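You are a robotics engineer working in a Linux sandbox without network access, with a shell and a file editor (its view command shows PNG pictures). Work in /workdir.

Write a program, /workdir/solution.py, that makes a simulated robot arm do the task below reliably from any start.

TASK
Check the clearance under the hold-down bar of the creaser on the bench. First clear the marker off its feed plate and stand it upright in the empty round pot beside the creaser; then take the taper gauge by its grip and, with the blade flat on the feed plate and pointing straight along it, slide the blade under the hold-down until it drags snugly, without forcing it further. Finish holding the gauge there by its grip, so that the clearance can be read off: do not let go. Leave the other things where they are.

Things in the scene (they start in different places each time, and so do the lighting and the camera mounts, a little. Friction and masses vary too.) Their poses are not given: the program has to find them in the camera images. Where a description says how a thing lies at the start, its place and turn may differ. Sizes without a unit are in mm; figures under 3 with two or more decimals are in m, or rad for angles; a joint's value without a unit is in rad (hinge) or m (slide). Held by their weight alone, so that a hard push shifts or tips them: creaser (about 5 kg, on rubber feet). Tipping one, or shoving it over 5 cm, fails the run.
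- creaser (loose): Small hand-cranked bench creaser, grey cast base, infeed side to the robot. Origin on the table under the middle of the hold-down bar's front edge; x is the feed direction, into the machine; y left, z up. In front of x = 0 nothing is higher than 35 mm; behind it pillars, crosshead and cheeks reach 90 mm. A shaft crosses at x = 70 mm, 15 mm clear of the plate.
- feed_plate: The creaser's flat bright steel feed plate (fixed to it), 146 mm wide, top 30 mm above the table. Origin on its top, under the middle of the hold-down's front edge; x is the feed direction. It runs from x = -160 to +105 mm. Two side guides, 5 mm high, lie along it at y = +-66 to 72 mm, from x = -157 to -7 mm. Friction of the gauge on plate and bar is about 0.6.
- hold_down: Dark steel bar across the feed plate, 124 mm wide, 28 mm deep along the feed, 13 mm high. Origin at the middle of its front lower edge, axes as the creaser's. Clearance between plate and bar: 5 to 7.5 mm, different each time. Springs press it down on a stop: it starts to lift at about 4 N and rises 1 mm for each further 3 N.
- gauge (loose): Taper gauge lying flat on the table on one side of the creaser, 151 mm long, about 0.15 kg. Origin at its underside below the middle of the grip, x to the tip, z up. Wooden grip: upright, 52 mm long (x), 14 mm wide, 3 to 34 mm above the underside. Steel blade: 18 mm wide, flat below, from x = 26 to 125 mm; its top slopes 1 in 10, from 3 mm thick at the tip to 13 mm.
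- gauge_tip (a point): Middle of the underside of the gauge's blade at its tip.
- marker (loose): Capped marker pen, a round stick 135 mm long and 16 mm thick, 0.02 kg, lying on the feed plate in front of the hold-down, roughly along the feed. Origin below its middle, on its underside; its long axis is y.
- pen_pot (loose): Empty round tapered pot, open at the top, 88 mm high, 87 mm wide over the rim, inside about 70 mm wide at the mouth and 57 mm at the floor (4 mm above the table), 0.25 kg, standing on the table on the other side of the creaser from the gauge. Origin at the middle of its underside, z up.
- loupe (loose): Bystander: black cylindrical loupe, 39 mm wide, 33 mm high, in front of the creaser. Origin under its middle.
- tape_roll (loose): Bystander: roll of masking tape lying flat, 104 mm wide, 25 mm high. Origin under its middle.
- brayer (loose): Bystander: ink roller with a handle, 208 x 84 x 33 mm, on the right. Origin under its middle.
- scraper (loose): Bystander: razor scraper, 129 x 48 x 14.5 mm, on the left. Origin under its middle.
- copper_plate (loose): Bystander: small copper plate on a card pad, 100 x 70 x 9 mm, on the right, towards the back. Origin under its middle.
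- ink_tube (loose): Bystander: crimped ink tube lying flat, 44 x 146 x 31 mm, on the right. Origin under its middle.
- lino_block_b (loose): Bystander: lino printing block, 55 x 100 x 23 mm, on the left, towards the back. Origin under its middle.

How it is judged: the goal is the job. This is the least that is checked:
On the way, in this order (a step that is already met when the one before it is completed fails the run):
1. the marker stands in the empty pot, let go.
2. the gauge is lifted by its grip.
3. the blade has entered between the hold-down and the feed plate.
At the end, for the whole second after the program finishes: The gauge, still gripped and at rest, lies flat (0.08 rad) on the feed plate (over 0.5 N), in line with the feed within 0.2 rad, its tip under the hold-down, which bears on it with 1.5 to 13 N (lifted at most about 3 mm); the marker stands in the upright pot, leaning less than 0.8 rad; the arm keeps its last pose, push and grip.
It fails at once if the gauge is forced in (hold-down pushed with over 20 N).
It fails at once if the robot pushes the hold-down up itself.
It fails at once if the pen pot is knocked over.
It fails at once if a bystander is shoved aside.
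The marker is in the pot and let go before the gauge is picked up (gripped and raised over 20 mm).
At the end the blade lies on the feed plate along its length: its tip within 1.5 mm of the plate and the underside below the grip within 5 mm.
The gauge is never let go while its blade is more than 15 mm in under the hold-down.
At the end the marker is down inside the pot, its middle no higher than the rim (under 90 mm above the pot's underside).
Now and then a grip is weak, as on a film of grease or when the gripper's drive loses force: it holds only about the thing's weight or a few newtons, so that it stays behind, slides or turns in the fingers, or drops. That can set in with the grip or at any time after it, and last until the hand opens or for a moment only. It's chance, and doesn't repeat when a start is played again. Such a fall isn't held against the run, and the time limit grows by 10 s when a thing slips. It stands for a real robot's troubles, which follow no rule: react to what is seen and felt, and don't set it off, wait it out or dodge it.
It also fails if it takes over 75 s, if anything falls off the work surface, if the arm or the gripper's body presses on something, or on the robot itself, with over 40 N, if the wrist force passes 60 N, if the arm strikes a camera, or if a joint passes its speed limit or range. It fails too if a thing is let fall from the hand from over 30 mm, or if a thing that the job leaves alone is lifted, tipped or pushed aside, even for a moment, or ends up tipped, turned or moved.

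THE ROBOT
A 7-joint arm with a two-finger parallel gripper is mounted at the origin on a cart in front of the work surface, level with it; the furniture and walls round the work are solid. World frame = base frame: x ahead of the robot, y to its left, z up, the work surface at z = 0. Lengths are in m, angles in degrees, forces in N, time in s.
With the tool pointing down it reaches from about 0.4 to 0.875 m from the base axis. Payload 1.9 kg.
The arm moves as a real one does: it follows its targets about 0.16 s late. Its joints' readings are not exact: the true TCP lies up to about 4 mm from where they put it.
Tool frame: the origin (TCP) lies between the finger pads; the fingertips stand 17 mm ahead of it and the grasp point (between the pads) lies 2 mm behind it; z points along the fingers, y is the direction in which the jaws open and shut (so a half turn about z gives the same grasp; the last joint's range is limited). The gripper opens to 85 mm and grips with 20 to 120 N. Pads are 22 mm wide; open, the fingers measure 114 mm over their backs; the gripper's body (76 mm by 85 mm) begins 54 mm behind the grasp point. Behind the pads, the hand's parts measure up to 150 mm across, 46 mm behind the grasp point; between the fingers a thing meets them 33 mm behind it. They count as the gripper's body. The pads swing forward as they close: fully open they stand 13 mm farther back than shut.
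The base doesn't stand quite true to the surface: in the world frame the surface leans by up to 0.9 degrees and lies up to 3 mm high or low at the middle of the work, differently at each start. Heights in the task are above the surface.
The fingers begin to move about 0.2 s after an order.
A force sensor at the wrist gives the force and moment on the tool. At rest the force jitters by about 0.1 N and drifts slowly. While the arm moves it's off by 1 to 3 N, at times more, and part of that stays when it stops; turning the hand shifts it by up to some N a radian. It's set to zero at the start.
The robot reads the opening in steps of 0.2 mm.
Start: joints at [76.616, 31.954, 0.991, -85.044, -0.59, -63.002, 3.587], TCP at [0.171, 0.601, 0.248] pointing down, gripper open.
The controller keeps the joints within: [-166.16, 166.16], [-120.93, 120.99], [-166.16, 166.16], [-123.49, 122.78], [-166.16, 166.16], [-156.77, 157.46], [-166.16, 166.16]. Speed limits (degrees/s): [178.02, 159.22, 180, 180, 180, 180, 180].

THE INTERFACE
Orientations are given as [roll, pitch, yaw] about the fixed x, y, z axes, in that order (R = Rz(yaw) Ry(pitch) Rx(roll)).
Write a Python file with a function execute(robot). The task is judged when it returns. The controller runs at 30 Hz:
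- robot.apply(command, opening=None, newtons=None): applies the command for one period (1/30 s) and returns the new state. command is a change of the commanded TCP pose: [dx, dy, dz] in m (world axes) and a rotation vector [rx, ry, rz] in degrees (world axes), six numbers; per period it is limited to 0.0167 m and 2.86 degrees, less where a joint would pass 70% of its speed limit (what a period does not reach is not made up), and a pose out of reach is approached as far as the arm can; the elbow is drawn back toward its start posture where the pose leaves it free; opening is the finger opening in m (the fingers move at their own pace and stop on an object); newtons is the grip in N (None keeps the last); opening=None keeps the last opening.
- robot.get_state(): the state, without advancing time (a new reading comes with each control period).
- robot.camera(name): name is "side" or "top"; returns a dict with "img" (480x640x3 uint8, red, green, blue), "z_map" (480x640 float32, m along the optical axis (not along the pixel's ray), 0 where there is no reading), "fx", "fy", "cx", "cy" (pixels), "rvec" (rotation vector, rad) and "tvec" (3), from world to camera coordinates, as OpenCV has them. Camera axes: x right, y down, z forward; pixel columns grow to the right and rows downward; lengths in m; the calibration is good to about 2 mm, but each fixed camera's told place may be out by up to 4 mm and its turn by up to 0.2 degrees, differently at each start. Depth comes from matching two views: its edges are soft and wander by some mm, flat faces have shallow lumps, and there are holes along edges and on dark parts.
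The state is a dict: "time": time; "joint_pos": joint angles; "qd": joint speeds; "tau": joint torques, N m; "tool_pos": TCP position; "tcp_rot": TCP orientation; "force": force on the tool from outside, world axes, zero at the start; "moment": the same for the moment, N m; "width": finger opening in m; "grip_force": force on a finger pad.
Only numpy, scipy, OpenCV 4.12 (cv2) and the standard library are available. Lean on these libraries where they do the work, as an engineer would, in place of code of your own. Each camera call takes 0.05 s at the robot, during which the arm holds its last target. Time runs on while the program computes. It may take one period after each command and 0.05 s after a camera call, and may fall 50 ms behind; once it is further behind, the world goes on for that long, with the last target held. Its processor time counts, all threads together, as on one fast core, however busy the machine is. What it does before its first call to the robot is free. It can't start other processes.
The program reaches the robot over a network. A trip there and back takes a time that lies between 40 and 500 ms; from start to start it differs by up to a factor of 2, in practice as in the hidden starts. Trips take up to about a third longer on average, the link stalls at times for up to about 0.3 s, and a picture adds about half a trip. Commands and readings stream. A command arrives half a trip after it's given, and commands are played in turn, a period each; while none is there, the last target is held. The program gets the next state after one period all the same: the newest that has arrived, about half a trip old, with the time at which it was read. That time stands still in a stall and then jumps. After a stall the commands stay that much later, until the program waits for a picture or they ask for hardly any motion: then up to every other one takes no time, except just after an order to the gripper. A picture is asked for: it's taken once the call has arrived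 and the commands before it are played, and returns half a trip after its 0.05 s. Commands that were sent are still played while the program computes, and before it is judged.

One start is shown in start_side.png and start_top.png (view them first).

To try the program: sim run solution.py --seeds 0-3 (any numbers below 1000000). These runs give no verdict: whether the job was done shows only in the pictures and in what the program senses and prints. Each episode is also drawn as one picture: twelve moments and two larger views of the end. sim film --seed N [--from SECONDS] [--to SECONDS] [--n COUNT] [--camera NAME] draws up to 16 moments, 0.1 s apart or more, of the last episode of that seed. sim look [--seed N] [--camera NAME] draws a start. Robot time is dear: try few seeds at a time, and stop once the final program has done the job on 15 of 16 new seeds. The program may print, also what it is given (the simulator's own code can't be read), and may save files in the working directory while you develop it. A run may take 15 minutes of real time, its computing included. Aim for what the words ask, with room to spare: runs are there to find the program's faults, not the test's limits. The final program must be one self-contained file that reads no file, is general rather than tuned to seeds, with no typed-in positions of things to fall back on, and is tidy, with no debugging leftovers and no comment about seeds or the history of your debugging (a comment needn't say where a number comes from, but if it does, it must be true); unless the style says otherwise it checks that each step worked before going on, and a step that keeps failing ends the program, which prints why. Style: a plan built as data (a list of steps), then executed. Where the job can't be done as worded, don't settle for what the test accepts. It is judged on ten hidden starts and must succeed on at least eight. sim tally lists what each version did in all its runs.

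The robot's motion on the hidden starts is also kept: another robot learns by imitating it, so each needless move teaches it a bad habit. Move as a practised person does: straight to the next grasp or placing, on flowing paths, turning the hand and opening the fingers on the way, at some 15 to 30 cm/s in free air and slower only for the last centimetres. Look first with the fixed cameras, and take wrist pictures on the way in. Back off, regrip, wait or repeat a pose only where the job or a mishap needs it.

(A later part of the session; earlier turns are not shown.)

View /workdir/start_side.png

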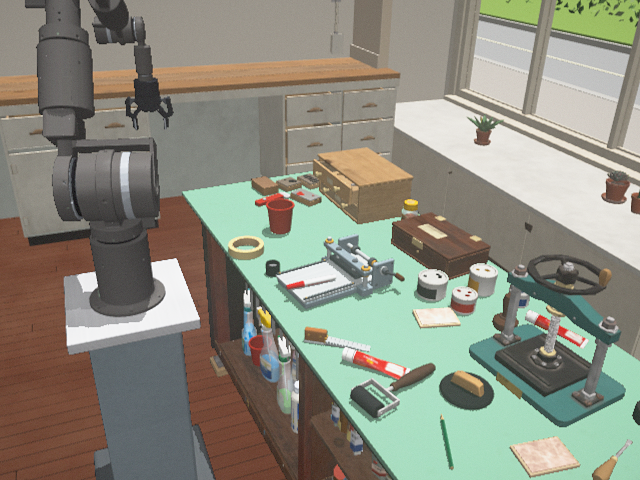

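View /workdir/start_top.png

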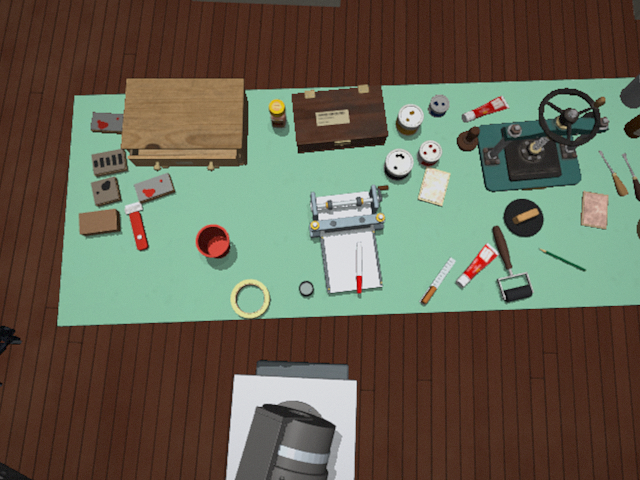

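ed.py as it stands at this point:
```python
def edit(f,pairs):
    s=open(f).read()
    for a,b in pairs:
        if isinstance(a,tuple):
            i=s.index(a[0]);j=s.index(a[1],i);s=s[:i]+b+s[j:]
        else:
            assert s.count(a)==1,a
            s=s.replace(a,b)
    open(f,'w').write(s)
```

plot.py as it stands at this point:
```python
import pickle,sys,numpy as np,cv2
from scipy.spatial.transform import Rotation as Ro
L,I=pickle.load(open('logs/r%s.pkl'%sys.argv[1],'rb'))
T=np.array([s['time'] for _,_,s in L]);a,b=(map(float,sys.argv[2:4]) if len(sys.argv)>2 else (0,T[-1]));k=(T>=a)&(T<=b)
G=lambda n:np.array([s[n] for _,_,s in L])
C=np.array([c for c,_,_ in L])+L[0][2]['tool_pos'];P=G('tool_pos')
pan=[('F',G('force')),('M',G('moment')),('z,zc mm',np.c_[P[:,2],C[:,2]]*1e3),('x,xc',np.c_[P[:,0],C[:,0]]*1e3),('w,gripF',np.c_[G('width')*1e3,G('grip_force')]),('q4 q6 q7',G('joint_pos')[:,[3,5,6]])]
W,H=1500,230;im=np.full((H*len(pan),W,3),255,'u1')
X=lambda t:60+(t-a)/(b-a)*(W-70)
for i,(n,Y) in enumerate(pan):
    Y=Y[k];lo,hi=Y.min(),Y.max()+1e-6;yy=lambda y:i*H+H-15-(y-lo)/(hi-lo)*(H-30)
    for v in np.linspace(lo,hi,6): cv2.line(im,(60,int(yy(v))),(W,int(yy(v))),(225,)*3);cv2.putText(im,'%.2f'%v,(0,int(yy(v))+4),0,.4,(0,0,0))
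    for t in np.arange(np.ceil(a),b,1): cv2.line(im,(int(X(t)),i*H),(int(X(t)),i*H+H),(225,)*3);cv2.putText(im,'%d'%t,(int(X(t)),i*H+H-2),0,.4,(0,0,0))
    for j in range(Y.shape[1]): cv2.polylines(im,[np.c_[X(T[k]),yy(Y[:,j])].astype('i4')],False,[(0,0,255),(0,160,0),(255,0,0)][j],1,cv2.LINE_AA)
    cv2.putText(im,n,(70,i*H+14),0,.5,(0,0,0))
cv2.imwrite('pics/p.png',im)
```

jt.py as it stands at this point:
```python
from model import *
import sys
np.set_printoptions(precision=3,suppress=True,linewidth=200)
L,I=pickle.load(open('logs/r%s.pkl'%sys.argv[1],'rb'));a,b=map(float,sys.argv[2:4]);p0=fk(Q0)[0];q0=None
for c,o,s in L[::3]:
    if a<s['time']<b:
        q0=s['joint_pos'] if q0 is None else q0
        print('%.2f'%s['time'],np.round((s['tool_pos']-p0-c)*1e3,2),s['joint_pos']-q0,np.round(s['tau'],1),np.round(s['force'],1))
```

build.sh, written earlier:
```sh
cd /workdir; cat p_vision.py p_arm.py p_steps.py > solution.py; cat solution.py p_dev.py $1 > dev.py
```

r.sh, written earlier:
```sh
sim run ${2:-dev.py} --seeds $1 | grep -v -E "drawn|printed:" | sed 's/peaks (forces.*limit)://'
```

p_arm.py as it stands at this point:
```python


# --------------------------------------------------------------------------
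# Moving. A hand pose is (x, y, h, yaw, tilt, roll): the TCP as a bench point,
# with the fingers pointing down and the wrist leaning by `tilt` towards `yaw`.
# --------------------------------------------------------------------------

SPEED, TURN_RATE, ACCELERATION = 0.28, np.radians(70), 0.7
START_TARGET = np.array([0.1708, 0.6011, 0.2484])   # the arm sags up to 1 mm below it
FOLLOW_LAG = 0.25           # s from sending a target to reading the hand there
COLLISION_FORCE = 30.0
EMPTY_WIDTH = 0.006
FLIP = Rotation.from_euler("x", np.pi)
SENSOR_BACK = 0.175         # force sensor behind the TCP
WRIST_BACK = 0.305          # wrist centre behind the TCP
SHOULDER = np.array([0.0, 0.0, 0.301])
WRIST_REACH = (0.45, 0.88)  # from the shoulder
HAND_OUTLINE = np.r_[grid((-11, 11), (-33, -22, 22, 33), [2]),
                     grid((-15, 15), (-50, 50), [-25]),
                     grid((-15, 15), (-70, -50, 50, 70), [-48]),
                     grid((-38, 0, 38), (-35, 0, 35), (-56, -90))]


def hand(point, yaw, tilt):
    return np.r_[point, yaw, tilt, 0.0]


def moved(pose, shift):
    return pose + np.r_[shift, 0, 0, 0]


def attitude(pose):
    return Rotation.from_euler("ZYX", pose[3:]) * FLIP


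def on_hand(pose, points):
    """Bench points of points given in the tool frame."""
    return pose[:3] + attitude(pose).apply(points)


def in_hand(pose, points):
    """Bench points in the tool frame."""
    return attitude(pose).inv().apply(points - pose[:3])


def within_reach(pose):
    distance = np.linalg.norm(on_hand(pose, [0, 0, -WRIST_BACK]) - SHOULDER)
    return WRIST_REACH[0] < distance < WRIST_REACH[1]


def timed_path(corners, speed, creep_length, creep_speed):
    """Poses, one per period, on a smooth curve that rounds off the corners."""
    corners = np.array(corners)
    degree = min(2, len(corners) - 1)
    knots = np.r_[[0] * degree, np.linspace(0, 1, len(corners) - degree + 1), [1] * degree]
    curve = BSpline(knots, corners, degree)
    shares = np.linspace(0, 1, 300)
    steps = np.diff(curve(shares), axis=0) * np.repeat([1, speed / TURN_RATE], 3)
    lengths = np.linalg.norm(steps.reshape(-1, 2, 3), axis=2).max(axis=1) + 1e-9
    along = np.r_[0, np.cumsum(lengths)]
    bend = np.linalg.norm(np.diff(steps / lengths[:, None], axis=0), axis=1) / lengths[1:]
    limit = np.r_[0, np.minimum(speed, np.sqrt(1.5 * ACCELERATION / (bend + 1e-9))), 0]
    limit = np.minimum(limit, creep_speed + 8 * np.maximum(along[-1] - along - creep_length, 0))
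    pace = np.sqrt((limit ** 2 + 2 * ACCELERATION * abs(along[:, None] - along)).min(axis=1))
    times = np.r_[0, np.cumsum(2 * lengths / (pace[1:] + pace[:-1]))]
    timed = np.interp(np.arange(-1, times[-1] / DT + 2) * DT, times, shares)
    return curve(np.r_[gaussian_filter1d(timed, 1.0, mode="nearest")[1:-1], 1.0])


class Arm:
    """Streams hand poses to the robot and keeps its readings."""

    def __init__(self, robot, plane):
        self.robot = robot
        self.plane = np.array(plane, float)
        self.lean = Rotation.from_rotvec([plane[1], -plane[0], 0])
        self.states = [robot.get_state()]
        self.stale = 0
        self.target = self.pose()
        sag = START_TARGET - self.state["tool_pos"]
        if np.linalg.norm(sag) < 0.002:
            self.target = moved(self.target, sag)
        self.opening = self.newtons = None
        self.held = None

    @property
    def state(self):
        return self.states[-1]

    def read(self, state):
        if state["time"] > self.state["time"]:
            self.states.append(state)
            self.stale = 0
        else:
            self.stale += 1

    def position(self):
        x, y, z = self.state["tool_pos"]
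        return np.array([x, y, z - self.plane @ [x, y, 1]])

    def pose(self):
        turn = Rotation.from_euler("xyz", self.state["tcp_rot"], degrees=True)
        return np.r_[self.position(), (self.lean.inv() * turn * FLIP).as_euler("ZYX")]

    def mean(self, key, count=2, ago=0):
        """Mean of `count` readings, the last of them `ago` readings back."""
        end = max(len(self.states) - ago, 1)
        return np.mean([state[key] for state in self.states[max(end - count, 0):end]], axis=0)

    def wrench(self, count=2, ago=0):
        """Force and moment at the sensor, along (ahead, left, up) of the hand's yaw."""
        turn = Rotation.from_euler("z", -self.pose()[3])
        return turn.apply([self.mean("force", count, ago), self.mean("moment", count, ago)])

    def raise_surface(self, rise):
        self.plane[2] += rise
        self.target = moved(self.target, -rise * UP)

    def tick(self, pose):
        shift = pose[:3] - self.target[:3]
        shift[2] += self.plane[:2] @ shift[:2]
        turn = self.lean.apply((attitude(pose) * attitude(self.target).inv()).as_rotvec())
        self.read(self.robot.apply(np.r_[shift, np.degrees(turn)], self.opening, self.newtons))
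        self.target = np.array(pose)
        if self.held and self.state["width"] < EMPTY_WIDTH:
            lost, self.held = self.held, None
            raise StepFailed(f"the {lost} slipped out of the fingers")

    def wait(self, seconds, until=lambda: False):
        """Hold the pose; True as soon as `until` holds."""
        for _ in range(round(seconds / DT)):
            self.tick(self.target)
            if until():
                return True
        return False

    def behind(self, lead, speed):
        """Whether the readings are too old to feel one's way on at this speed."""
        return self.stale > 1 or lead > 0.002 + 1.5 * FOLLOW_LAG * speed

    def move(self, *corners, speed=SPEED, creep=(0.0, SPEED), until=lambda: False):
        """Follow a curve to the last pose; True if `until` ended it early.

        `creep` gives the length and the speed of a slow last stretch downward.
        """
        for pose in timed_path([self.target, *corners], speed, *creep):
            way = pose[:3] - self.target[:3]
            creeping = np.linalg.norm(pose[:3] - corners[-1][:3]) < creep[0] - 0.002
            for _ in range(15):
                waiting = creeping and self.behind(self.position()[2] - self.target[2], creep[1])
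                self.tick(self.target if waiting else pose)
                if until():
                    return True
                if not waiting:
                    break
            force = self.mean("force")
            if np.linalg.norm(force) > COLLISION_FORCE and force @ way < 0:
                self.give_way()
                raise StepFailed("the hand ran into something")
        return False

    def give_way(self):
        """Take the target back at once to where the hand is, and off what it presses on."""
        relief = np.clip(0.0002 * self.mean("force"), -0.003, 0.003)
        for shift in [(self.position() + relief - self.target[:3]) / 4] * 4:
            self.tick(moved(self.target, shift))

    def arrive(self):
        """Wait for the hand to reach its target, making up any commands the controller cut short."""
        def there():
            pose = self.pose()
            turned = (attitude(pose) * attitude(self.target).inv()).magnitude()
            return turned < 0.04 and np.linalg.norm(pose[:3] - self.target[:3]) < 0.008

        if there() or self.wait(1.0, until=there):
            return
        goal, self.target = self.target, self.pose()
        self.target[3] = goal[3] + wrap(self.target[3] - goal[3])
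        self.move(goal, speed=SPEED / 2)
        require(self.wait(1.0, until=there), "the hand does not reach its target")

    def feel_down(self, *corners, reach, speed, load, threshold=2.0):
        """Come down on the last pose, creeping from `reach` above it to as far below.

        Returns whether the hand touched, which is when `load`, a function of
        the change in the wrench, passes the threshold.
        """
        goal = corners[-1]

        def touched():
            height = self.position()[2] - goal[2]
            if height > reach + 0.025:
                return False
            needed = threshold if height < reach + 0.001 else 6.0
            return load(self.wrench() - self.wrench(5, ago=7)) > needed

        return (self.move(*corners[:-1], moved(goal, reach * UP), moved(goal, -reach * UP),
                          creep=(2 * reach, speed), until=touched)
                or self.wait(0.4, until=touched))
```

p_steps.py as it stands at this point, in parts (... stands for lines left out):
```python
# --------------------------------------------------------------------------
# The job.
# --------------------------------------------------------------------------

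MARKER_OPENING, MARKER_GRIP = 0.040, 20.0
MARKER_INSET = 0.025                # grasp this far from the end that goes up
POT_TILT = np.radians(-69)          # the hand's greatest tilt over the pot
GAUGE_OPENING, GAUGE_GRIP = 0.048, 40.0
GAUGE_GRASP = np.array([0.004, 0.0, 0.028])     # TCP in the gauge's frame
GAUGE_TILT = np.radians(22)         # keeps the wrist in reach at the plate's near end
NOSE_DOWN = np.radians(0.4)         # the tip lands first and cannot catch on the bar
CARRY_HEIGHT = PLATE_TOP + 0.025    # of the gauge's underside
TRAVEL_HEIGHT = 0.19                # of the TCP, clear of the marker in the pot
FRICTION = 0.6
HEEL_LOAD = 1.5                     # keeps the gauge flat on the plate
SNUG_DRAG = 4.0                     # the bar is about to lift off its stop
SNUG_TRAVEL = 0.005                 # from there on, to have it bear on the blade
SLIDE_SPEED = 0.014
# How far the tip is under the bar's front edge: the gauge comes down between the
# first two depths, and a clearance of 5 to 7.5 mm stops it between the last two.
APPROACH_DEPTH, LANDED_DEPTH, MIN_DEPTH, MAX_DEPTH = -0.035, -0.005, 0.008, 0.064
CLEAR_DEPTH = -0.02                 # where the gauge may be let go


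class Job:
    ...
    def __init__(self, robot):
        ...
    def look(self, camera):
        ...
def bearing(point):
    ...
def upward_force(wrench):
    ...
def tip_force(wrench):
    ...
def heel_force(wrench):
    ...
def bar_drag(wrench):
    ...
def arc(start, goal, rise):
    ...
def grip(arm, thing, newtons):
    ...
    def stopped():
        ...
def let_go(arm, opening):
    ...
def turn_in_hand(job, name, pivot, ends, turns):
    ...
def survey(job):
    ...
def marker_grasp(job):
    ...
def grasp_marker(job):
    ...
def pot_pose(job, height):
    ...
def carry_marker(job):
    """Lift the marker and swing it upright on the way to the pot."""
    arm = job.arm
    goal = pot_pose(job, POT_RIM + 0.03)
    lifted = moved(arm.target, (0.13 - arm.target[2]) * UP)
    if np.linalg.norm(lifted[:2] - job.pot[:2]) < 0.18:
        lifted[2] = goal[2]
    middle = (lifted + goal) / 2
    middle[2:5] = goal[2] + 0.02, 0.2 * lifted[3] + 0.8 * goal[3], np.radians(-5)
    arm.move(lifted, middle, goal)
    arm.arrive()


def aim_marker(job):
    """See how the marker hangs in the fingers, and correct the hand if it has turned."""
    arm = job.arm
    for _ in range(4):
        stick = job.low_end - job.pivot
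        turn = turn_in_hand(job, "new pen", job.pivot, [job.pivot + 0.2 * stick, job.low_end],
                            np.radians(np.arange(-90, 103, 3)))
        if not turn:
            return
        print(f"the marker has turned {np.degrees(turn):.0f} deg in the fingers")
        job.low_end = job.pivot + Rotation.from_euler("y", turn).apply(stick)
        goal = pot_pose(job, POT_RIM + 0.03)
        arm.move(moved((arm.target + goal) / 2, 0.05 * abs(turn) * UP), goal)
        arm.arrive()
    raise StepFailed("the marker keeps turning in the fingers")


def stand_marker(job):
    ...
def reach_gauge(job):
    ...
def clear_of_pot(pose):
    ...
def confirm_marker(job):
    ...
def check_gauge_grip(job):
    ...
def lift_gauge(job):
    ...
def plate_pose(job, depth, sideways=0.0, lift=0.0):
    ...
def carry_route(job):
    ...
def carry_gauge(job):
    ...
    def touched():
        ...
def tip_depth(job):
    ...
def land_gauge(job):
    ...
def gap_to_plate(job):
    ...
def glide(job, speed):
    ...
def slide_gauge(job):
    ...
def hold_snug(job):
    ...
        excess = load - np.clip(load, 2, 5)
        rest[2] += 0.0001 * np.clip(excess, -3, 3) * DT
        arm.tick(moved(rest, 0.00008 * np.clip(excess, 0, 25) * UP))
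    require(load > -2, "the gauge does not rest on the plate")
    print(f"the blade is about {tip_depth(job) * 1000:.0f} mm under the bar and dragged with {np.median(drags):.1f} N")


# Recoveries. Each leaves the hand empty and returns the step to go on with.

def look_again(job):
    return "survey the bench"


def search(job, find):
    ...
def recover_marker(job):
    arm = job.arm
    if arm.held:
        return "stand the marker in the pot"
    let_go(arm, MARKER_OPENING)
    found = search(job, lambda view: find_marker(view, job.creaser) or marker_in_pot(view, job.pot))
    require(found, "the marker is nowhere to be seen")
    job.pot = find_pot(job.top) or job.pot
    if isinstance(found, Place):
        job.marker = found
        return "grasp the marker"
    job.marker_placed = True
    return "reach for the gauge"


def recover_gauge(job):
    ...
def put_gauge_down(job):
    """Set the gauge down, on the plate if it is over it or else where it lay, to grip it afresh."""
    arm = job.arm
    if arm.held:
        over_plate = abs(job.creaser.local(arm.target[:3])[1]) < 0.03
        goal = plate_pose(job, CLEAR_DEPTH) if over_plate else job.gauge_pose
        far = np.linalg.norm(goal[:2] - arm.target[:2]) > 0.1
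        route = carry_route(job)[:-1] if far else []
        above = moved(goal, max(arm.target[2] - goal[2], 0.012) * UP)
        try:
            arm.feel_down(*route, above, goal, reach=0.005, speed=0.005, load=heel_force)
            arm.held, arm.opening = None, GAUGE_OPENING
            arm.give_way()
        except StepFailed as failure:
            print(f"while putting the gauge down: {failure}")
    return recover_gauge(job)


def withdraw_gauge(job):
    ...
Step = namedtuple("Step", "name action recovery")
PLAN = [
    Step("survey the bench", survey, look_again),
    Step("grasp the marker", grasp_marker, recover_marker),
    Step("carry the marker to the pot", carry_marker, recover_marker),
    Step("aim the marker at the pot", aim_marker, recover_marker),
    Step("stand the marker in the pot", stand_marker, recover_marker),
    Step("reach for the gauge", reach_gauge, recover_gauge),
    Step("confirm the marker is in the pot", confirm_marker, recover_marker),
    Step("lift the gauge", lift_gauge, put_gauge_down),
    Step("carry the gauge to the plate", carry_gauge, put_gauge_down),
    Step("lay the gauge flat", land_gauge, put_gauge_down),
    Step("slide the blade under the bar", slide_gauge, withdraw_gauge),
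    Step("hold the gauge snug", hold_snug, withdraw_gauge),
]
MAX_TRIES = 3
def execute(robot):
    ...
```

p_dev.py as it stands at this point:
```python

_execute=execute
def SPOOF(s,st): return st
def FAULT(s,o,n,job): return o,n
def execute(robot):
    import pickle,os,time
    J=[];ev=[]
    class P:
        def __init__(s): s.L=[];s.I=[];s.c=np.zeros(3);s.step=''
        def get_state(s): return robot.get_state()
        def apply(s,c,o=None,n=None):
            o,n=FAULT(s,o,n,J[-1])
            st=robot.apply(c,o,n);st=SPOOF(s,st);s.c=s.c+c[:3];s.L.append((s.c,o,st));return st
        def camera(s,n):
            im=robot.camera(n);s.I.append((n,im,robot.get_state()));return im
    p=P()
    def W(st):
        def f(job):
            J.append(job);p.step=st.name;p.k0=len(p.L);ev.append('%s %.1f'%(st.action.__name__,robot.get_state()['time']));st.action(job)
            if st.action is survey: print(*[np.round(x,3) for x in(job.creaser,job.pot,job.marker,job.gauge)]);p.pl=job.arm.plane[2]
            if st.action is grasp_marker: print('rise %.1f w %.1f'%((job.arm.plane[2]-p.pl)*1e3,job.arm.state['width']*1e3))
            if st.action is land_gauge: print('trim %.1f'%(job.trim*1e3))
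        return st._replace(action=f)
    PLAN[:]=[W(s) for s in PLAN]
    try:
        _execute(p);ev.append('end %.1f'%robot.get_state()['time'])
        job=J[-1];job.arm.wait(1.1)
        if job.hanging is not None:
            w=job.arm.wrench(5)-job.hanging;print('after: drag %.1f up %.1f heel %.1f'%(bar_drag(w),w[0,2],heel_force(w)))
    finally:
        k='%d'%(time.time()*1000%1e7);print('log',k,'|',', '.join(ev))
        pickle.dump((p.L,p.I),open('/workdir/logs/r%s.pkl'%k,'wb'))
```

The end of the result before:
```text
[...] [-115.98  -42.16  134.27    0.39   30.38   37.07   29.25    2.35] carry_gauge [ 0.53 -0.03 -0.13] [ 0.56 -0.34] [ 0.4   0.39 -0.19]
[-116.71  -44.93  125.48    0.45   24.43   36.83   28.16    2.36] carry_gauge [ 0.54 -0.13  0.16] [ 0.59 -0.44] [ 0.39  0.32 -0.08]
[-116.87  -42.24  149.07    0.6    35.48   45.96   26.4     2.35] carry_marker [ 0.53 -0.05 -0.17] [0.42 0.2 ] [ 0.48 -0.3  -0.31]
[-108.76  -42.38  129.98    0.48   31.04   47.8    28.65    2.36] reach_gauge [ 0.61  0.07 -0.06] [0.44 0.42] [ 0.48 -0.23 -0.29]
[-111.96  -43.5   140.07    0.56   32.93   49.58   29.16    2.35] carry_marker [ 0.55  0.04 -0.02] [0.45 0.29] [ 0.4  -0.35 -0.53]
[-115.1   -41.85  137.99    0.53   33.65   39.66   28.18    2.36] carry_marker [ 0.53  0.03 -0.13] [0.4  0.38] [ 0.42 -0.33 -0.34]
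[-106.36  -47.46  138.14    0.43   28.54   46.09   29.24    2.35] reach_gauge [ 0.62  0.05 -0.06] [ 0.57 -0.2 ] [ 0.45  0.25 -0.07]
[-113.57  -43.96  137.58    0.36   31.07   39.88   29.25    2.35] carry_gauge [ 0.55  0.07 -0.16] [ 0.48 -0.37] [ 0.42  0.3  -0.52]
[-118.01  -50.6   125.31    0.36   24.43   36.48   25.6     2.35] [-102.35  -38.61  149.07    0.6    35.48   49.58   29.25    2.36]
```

```bash
cd /workdir; python3 - <<'E'
from ed import edit
edit('p_arm.py',[("threshold=2.0","threshold=3.0")])
edit('p_steps.py',[
("SLIDE_SPEED = 0.014","SLIDE_SPEED = 0.017"),
('''    if arm.held:
        return "stand the marker in the pot"
''','''    if arm.held:
        goal = pot_pose(job, HOVER_HEIGHT)
        arm.move(moved(arm.target, (goal[2] + 0.02 - arm.target[2]) * UP), goal)
        arm.arrive()
        return "aim the marker at the pot"
'''),
("GAUGE_OPENING, GAUGE_GRIP =","HOVER_HEIGHT = POT_RIM + 0.03       # of the marker's low end before it goes in\nGAUGE_OPENING, GAUGE_GRIP ="),
("# Recoveries. Each leaves the hand empty and returns the step to go on with.","# Recoveries. Each returns the name of the step to go on with."),
])
s=open('p_steps.py').read().replace("pot_pose(job, POT_RIM + 0.03)","pot_pose(job, HOVER_HEIGHT)");open('p_steps.py','w').write(s)
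edit('p_dev.py',[("def get_state(s): return robot.get_state()","def get_state(s): return SPOOF(s,robot.get_state())")])
E
sed 's/^PLANS=.*/PLANS=[("carry the marker to the pot",17,5,.0022),("lift the gauge",24,12,.0009)]/' f1.py > f2.py
cat >> f2.py <<'E'
def SPOOF(s,st):
    return dict(st,grip_force=40.) if 'gauge' in s.step and .006<st['width']<.016 else st
E
sh build.sh f2.py; sh r.sh 18-20; sim tally | tail -8 | cut -c1-250
```

```text
seed 18: ran (45.12 s, 0.46 s of it while the program computed)
   {'wrist_N': 58.82, 'joint_speed': 0.42}
    [ 0.516 -0.102  0.    -0.167] [ 0.457 -0.327  0.     0.97 ] [ 0.43  -0.084  0.03  -0.132] [0.528 0.236 0.    0.014]
    rise 1.5 w 12.3
    carry the marker to the pot: the marker slipped out of the fingers
    rise 1.4 w 12.7
    carry the gauge to the plate: the gauge slipped out of the fingers
    trim 0.8
    the blade is about 42 mm under the bar and dragged with 5.0 N
    done: the gauge is held snug under the hold-down
    after: drag -1.2 up 21.3 heel 15.0
    log 2870975 | survey 0.0, grasp_marker 0.5, carry_marker 6.2, grasp_marker 11.2, carry_marker 15.6, aim_marker 18.4, stand_marker 18.5, reach_gauge 20.3, confirm_marker 24.1, lift_gauge 24.2, carry_gauge 25.6, reach_gauge 29.1, confirm_marker 32.0, lift_gauge 32.2, carry_gauge 33.6, land_gauge 35.5, slide_gauge 36.6, hold_snug 39.8, end 42.6
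seed 19: ran (38.83 s, 0.33 s of it while the program computed)
   {'wrist_N': 32.01, 'joint_speed': 0.37}
    [ 0.629  0.051  0.    -0.178] [ 0.521 -0.306  0.    -0.251] [ 0.531  0.077  0.03  -0.154] [ 0.468  0.287  0.    -0.447]
    rise 3.0 w 12.5
    carry the marker to the pot: the marker slipped out of the fingers
    rise 3.2 w 12.7
    carry the gauge to the plate: the gauge slipped out of the fingers
    trim 1.7
    the blade is about 23 mm under the bar and dragged with 6.3 N
    done: the gauge is held snug under the hold-down
    after: drag 3.0 up 5.8 heel 0.7
    log 2857101 | survey 0.0, grasp_marker 0.4, carry_marker 5.0, grasp_marker 9.2, carry_marker 13.7, aim_marker 16.4, stand_marker 16.6, reach_gauge 18.1, confirm_marker 21.6, lift_gauge 21.8, carry_gauge 23.1, reach_gauge 26.4, confirm_marker 29.0, lift_gauge 29.2, carry_gauge 30.6, land_gauge 32.1, slide_gauge 33.3, hold_snug 35.3, end 36.4
seed 20: ran (43.24 s, 0.41 s of it while the program computed)
   {'wrist_N': 46.9, 'joint_speed': 0.48}
    [ 0.529 -0.051  0.     0.   ] [0.545 0.214 0.    2.506] [ 0.434 -0.071  0.03   0.237] [ 0.483 -0.313  0.     0.035]
    rise 1.1 w 12.5
    carry the marker to the pot: the marker slipped out of the fingers
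    rise 3.9 w 12.7
    carry the gauge to the plate: the gauge slipped out of the fingers
    trim 3.9
    the blade is about 47 mm under the bar and dragged with 6.7 N
    done: the gauge is held snug under the hold-down
    after: drag 6.1 up 5.1 heel 4.2
    log 2876747 | survey 0.0, grasp_marker 0.5, carry_marker 5.8, grasp_marker 9.9, carry_marker 14.1, aim_marker 16.5, stand_marker 16.7, reach_gauge 18.9, confirm_marker 22.4, lift_gauge 22.5, carry_gauge 23.9, reach_gauge 27.4, confirm_marker 30.3, lift_gauge 30.5, carry_gauge 31.9, land_gauge 33.6, slide_gauge 33.8, hold_snug 39.7, end 40.8
3 run
version 8, dev.py: 4 runs, on seeds 6,8-10; peak wrist force 35 N, highest fall 0 mm, largest shift of a thing to be left alone 0 mm
version 9, dev.py: 2 runs, on seeds 11-12; peak wrist force 52 N, highest fall 101 mm, largest shift of a thing to be left alone 1 mm
version 10, dev.py: 2 runs, on seeds 13-14; peak wrist force 54 N, highest fall 106 mm, largest shift of a thing to be left alone 0 mm
version 11, dev.py: 1 runs, on seeds 13; peak wrist force 21 N, highest fall 0 mm, largest shift of a thing to be left alone 0 mm
version 12, dev.py: 3 runs, on seeds 11,15-16; peak wrist force 20 N, highest fall 0 mm, largest shift of a thing to be left alone 0 mm
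version 13, dev.py: 3 runs, on seeds 17-19; peak wrist force 29 N, highest fall 0 mm, largest shift of a thing to be left alone 0 mm
version 14, dev.py: 3 runs, on seeds 18-20; peak wrist force 59 N, highest fall 60 mm, largest shift of a thing to be left alone 0 mm
The program as it stands hasn't run.
```

```bash
cd /workdir; python3 plot.py 2870975 33 43.8; cp pics/p.png pics/p1.png; python3 plot.py 2876747 29 42; python3 jt.py 2870975 39.5 44
```

View /workdir/pics/p1.png

View /workdir/pics/p.png

```text
39.56 [-3.27  0.67 -0.12] [0. 0. 0. 0. 0. 0. 0.] [-13.9 -31.2   7.   22.5  -4.8  -2.5   0.6] [-0.8  0.3  1.2]
39.66 [-3.38  0.69 -0.09] [-0.067  0.084  0.086  0.248 -0.069 -0.176  0.069] [-13.9 -31.5   7.   22.9  -4.8  -2.4   0.6] [-1.9  0.8  0.8]
39.76 [-4.15  0.83 -0.02] [-0.134  0.172  0.168  0.464 -0.129 -0.411  0.135] [-14.  -32.4   7.1  24.9  -4.9  -1.6   0.6] [-4.6  1.   0.8]
39.85 [-4.77  0.9   0.01] [-0.194  0.253  0.242  0.668 -0.19  -0.595  0.196] [-14.  -32.6   7.2  25.9  -5.   -1.3   0.5] [-5.7  0.9  1.5]
39.95 [-4.93  0.91 -0.02] [-0.26   0.34   0.324  0.915 -0.259 -0.771  0.263] [-13.9 -32.6   7.3  26.   -5.   -1.1   0.6] [-6.1  0.6  1.8]
40.06 [-3.86  0.71  0.01] [-0.331  0.435  0.413  1.182 -0.332 -0.966  0.334] [-13.9 -32.8   7.5  26.5  -5.   -0.9   0.5] [-6.5  0.9  2. ]
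40.16 [-2.52  0.47  0.04] [-0.392  0.515  0.491  1.401 -0.395 -1.125  0.393] [-13.5 -34.8   7.3  25.8  -4.9  -0.6   0.6] [-7.6  1.3  2.6]
40.25 [ 0.45 -0.12  0.04] [-0.433  0.548  0.545  1.484 -0.436 -1.209  0.431] [-13.5 -34.7   7.3  26.   -5.   -0.4   0.6] [-8.3  1.6  3.1]
40.35 [ 0.47 -0.12  0.  ] [-0.453  0.548  0.573  1.486 -0.456 -1.218  0.458] [-13.8 -40.8   7.7  19.3  -4.9  -0.1   0.6] [-9.1  1.6  4.8]
40.45 [ 0.49 -0.12 -0.13] [-0.465  0.548  0.591  1.485 -0.47  -1.22   0.483] [-13.9 -43.    8.   16.3  -5.    0.1   0.6] [-9.9  1.7  6.3]
40.55 [ 0.49 -0.12 -0.28] [-0.485  0.547  0.622  1.486 -0.494 -1.231  0.511] [-13.8 -45.    7.9  15.1  -5.    0.2   0.5] [-9.7  1.7  7.2]
40.66 [ 0.49 -0.13 -0.4 ] [-0.51   0.546  0.658  1.486 -0.523 -1.244  0.54 ] [-13.8 -47.3   8.1  14.5  -4.9   0.3   0.7] [-9.8  2.   9.1]
40.75 [ 0.49 -0.12 -0.54] [-0.53   0.545  0.69   1.486 -0.548 -1.256  0.565] [-13.9 -49.2   8.1  14.1  -4.9   0.4   0.6] [-9.7  1.9 10. ]
40.85 [ 0.5  -0.14 -0.67] [-0.553  0.545  0.721  1.488 -0.572 -1.265  0.603] [-13.7 -51.3   8.2  13.7  -4.9   0.5   0.6] [-8.3  1.8  9.4]
40.95 [ 0.5  -0.14 -0.74] [-0.575  0.545  0.753  1.488 -0.598 -1.277  0.629] [-13.8 -53.3   8.1  13.5  -4.9   0.4   0.6] [-8.3  1.9 10.4]
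41.05 [ 0.5  -0.14 -0.84] [-0.595  0.544  0.784  1.488 -0.623 -1.288  0.653] [-13.9 -54.8   8.1  13.2  -4.9   0.4   0.5] [-8.3  2.  11.2]
41.15 [ 0.5  -0.14 -0.93] [-0.615  0.543  0.813  1.488 -0.646 -1.299  0.677] [-13.9 -56.3   8.2  12.8  -4.9   0.4   0.5] [-8.1  2.  12.2]
41.25 [ 0.5  -0.14 -1.03] [-0.633  0.543  0.842  1.489 -0.669 -1.31   0.699] [-13.9 -57.9   8.1  12.6  -4.9   0.5   0.5] [-8.  2. 13.]
41.35 [ 0.5  -0.14 -1.14] [-0.651  0.542  0.869  1.489 -0.691 -1.321  0.72 ] [-14.1 -59.4   8.2  12.3  -4.9   0.5   0.5] [-7.6  2.1 13.9]
41.45 [ 0.5  -0.14 -1.26] [-0.669  0.542  0.895  1.49  -0.712 -1.331  0.74 ] [-14.1 -61.    8.2  12.   -4.9   0.6   0.6] [-7.3  2.1 14.7]
41.55 [ 0.5  -0.15 -1.37] [-0.685  0.541  0.921  1.491 -0.733 -1.342  0.76 ] [-14.1 -62.6   8.3  11.9  -5.    0.6   0.6] [-6.9  2.3 15.6]
41.65 [ 0.5  -0.14 -1.46] [-0.701  0.541  0.945  1.491 -0.752 -1.352  0.778] [-14.1 -64.3   8.3  11.6  -5.    0.6   0.5] [-6.7  2.  15.9]
41.75 [ 0.5  -0.15 -1.52] [-0.717  0.539  0.968  1.49  -0.771 -1.358  0.796] [-14.1 -65.7   8.3  11.5  -4.8   0.7   0.5] [-7.5  2.3 17.1]
41.85 [ 0.5  -0.14 -1.6 ] [-0.732  0.539  0.991  1.49  -0.79  -1.366  0.814] [-14.2 -67.    8.3  11.2  -4.9   0.6   0.5] [-7.7  2.5 18.5]
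41.95 [ 0.5  -0.14 -1.69] [-0.746  0.539  1.014  1.491 -0.808 -1.375  0.832] [-14.3 -68.1   8.3  11.   -4.8   0.6   0.5] [-7.2  2.3 18.7]
42.05 [ 0.5  -0.14 -1.78] [-0.76   0.539  1.035  1.492 -0.825 -1.385  0.848] [-14.2 -69.6   8.2  10.8  -4.8   0.6   0.6] [-6.7  2.3 18.9]
42.15 [ 0.51 -0.16 -1.78] [-0.774  0.539  1.054  1.491 -0.841 -1.387  0.865] [-14.2 -70.9   8.4  10.7  -4.8   0.5   0.5] [-7.3  2.4 19.1]
42.25 [ 0.5  -0.16 -1.85] [-0.787  0.539  1.075  1.492 -0.858 -1.396  0.882] [-14.3 -71.6   8.3  10.4  -4.9   0.6   0.4] [-6.7  2.3 19.2]
42.35 [ 0.5  -0.16 -1.92] [-0.8    0.538  1.093  1.492 -0.872 -1.405  0.896] [-14.3 -72.4   8.2  10.2  -4.8   0.7   0.5] [-6.3  2.3 18.9]
42.45 [ 0.5  -0.16 -1.98] [-0.812  0.537  1.11   1.491 -0.885 -1.409  0.909] [-14.3 -72.3   8.4  10.1  -4.8   0.8   0.5] [-6.7  2.5 20.1]
42.55 [ 0.52 -0.16 -1.72] [-0.828  0.528  1.131  1.488 -0.896 -1.411  0.921] [-13.8 -72.8   8.1   9.9  -4.9   0.6   0.5] [-8.7  1.7 10.8]
42.65 [ 0.53 -0.16 -1.36] [-0.842  0.527  1.148  1.487 -0.904 -1.414  0.932] [-13.9 -72.4   8.3   9.7  -4.9   0.7   0.5] [-9.4  2.2 12.7]
42.75 [ 0.53 -0.16 -1.37] [-0.854  0.526  1.163  1.486 -0.914 -1.417  0.943] [-13.9 -69.4   8.4   9.4  -5.    1.1   0.5] [-10.3   2.4  14.3]
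42.85 [ 0.53 -0.17 -1.38] [-0.865  0.525  1.178  1.486 -0.924 -1.419  0.954] [-14.  -68.7   8.5   9.1  -5.    1.2   0.5] [-11.    2.7  16. ]
42.95 [ 0.53 -0.16 -1.38] [-0.875  0.525  1.194  1.486 -0.937 -1.428  0.968] [-13.9 -68.8   8.4   8.9  -5.    1.4   0.5] [-10.3   2.7  15.8]
43.05 [ 0.54 -0.17 -1.39] [-0.885  0.525  1.207  1.486 -0.946 -1.43   0.976] [-14.1 -69.2   8.6   8.8  -4.9   1.3   0.5] [-11.2   2.9  17.2]
43.15 [ 0.53 -0.16 -1.38] [-0.894  0.525  1.222  1.487 -0.958 -1.438  0.989] [-14.2 -69.4   8.5   8.5  -5.    1.6   0.5] [-10.4   2.6  16.8]
43.25 [ 0.54 -0.17 -1.39] [-0.903  0.524  1.234  1.486 -0.967 -1.44   0.997] [-14.  -69.8   8.5   8.4  -5.    1.6   0.5] [-11.2   2.9  18.2]
43.36 [ 0.53 -0.17 -1.39] [-0.912  0.524  1.248  1.487 -0.978 -1.448  1.009] [-14.2 -70.2   8.6   8.3  -5.    1.6   0.5] [-10.4   2.8  17.4]
43.45 [ 0.54 -0.17 -1.39] [-0.92   0.523  1.259  1.486 -0.987 -1.45   1.018] [-14.2 -70.4   8.7   8.1  -5.    1.7   0.5] [-10.9   2.9  19. ]
43.55 [ 0.54 -0.17 -1.4 ] [-0.927  0.523  1.27   1.486 -0.994 -1.452  1.025] [-14.2 -70.7   8.7   8.1  -5.    1.7   0.5] [-11.4   3.2  19.8]
43.65 [ 0.54 -0.17 -1.4 ] [-0.936  0.523  1.283  1.487 -1.006 -1.459  1.037] [-14.2 -70.9   8.7   7.9  -5.    1.8   0.5] [-10.7   3.   19.4]
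43.75 [ 0.54 -0.17 -1.4 ] [-0.943  0.523  1.293  1.486 -1.012 -1.461  1.042] [-14.2 -71.    8.8   7.7  -5.1   1.8   0.5] [-11.3   3.2  20.5]
```

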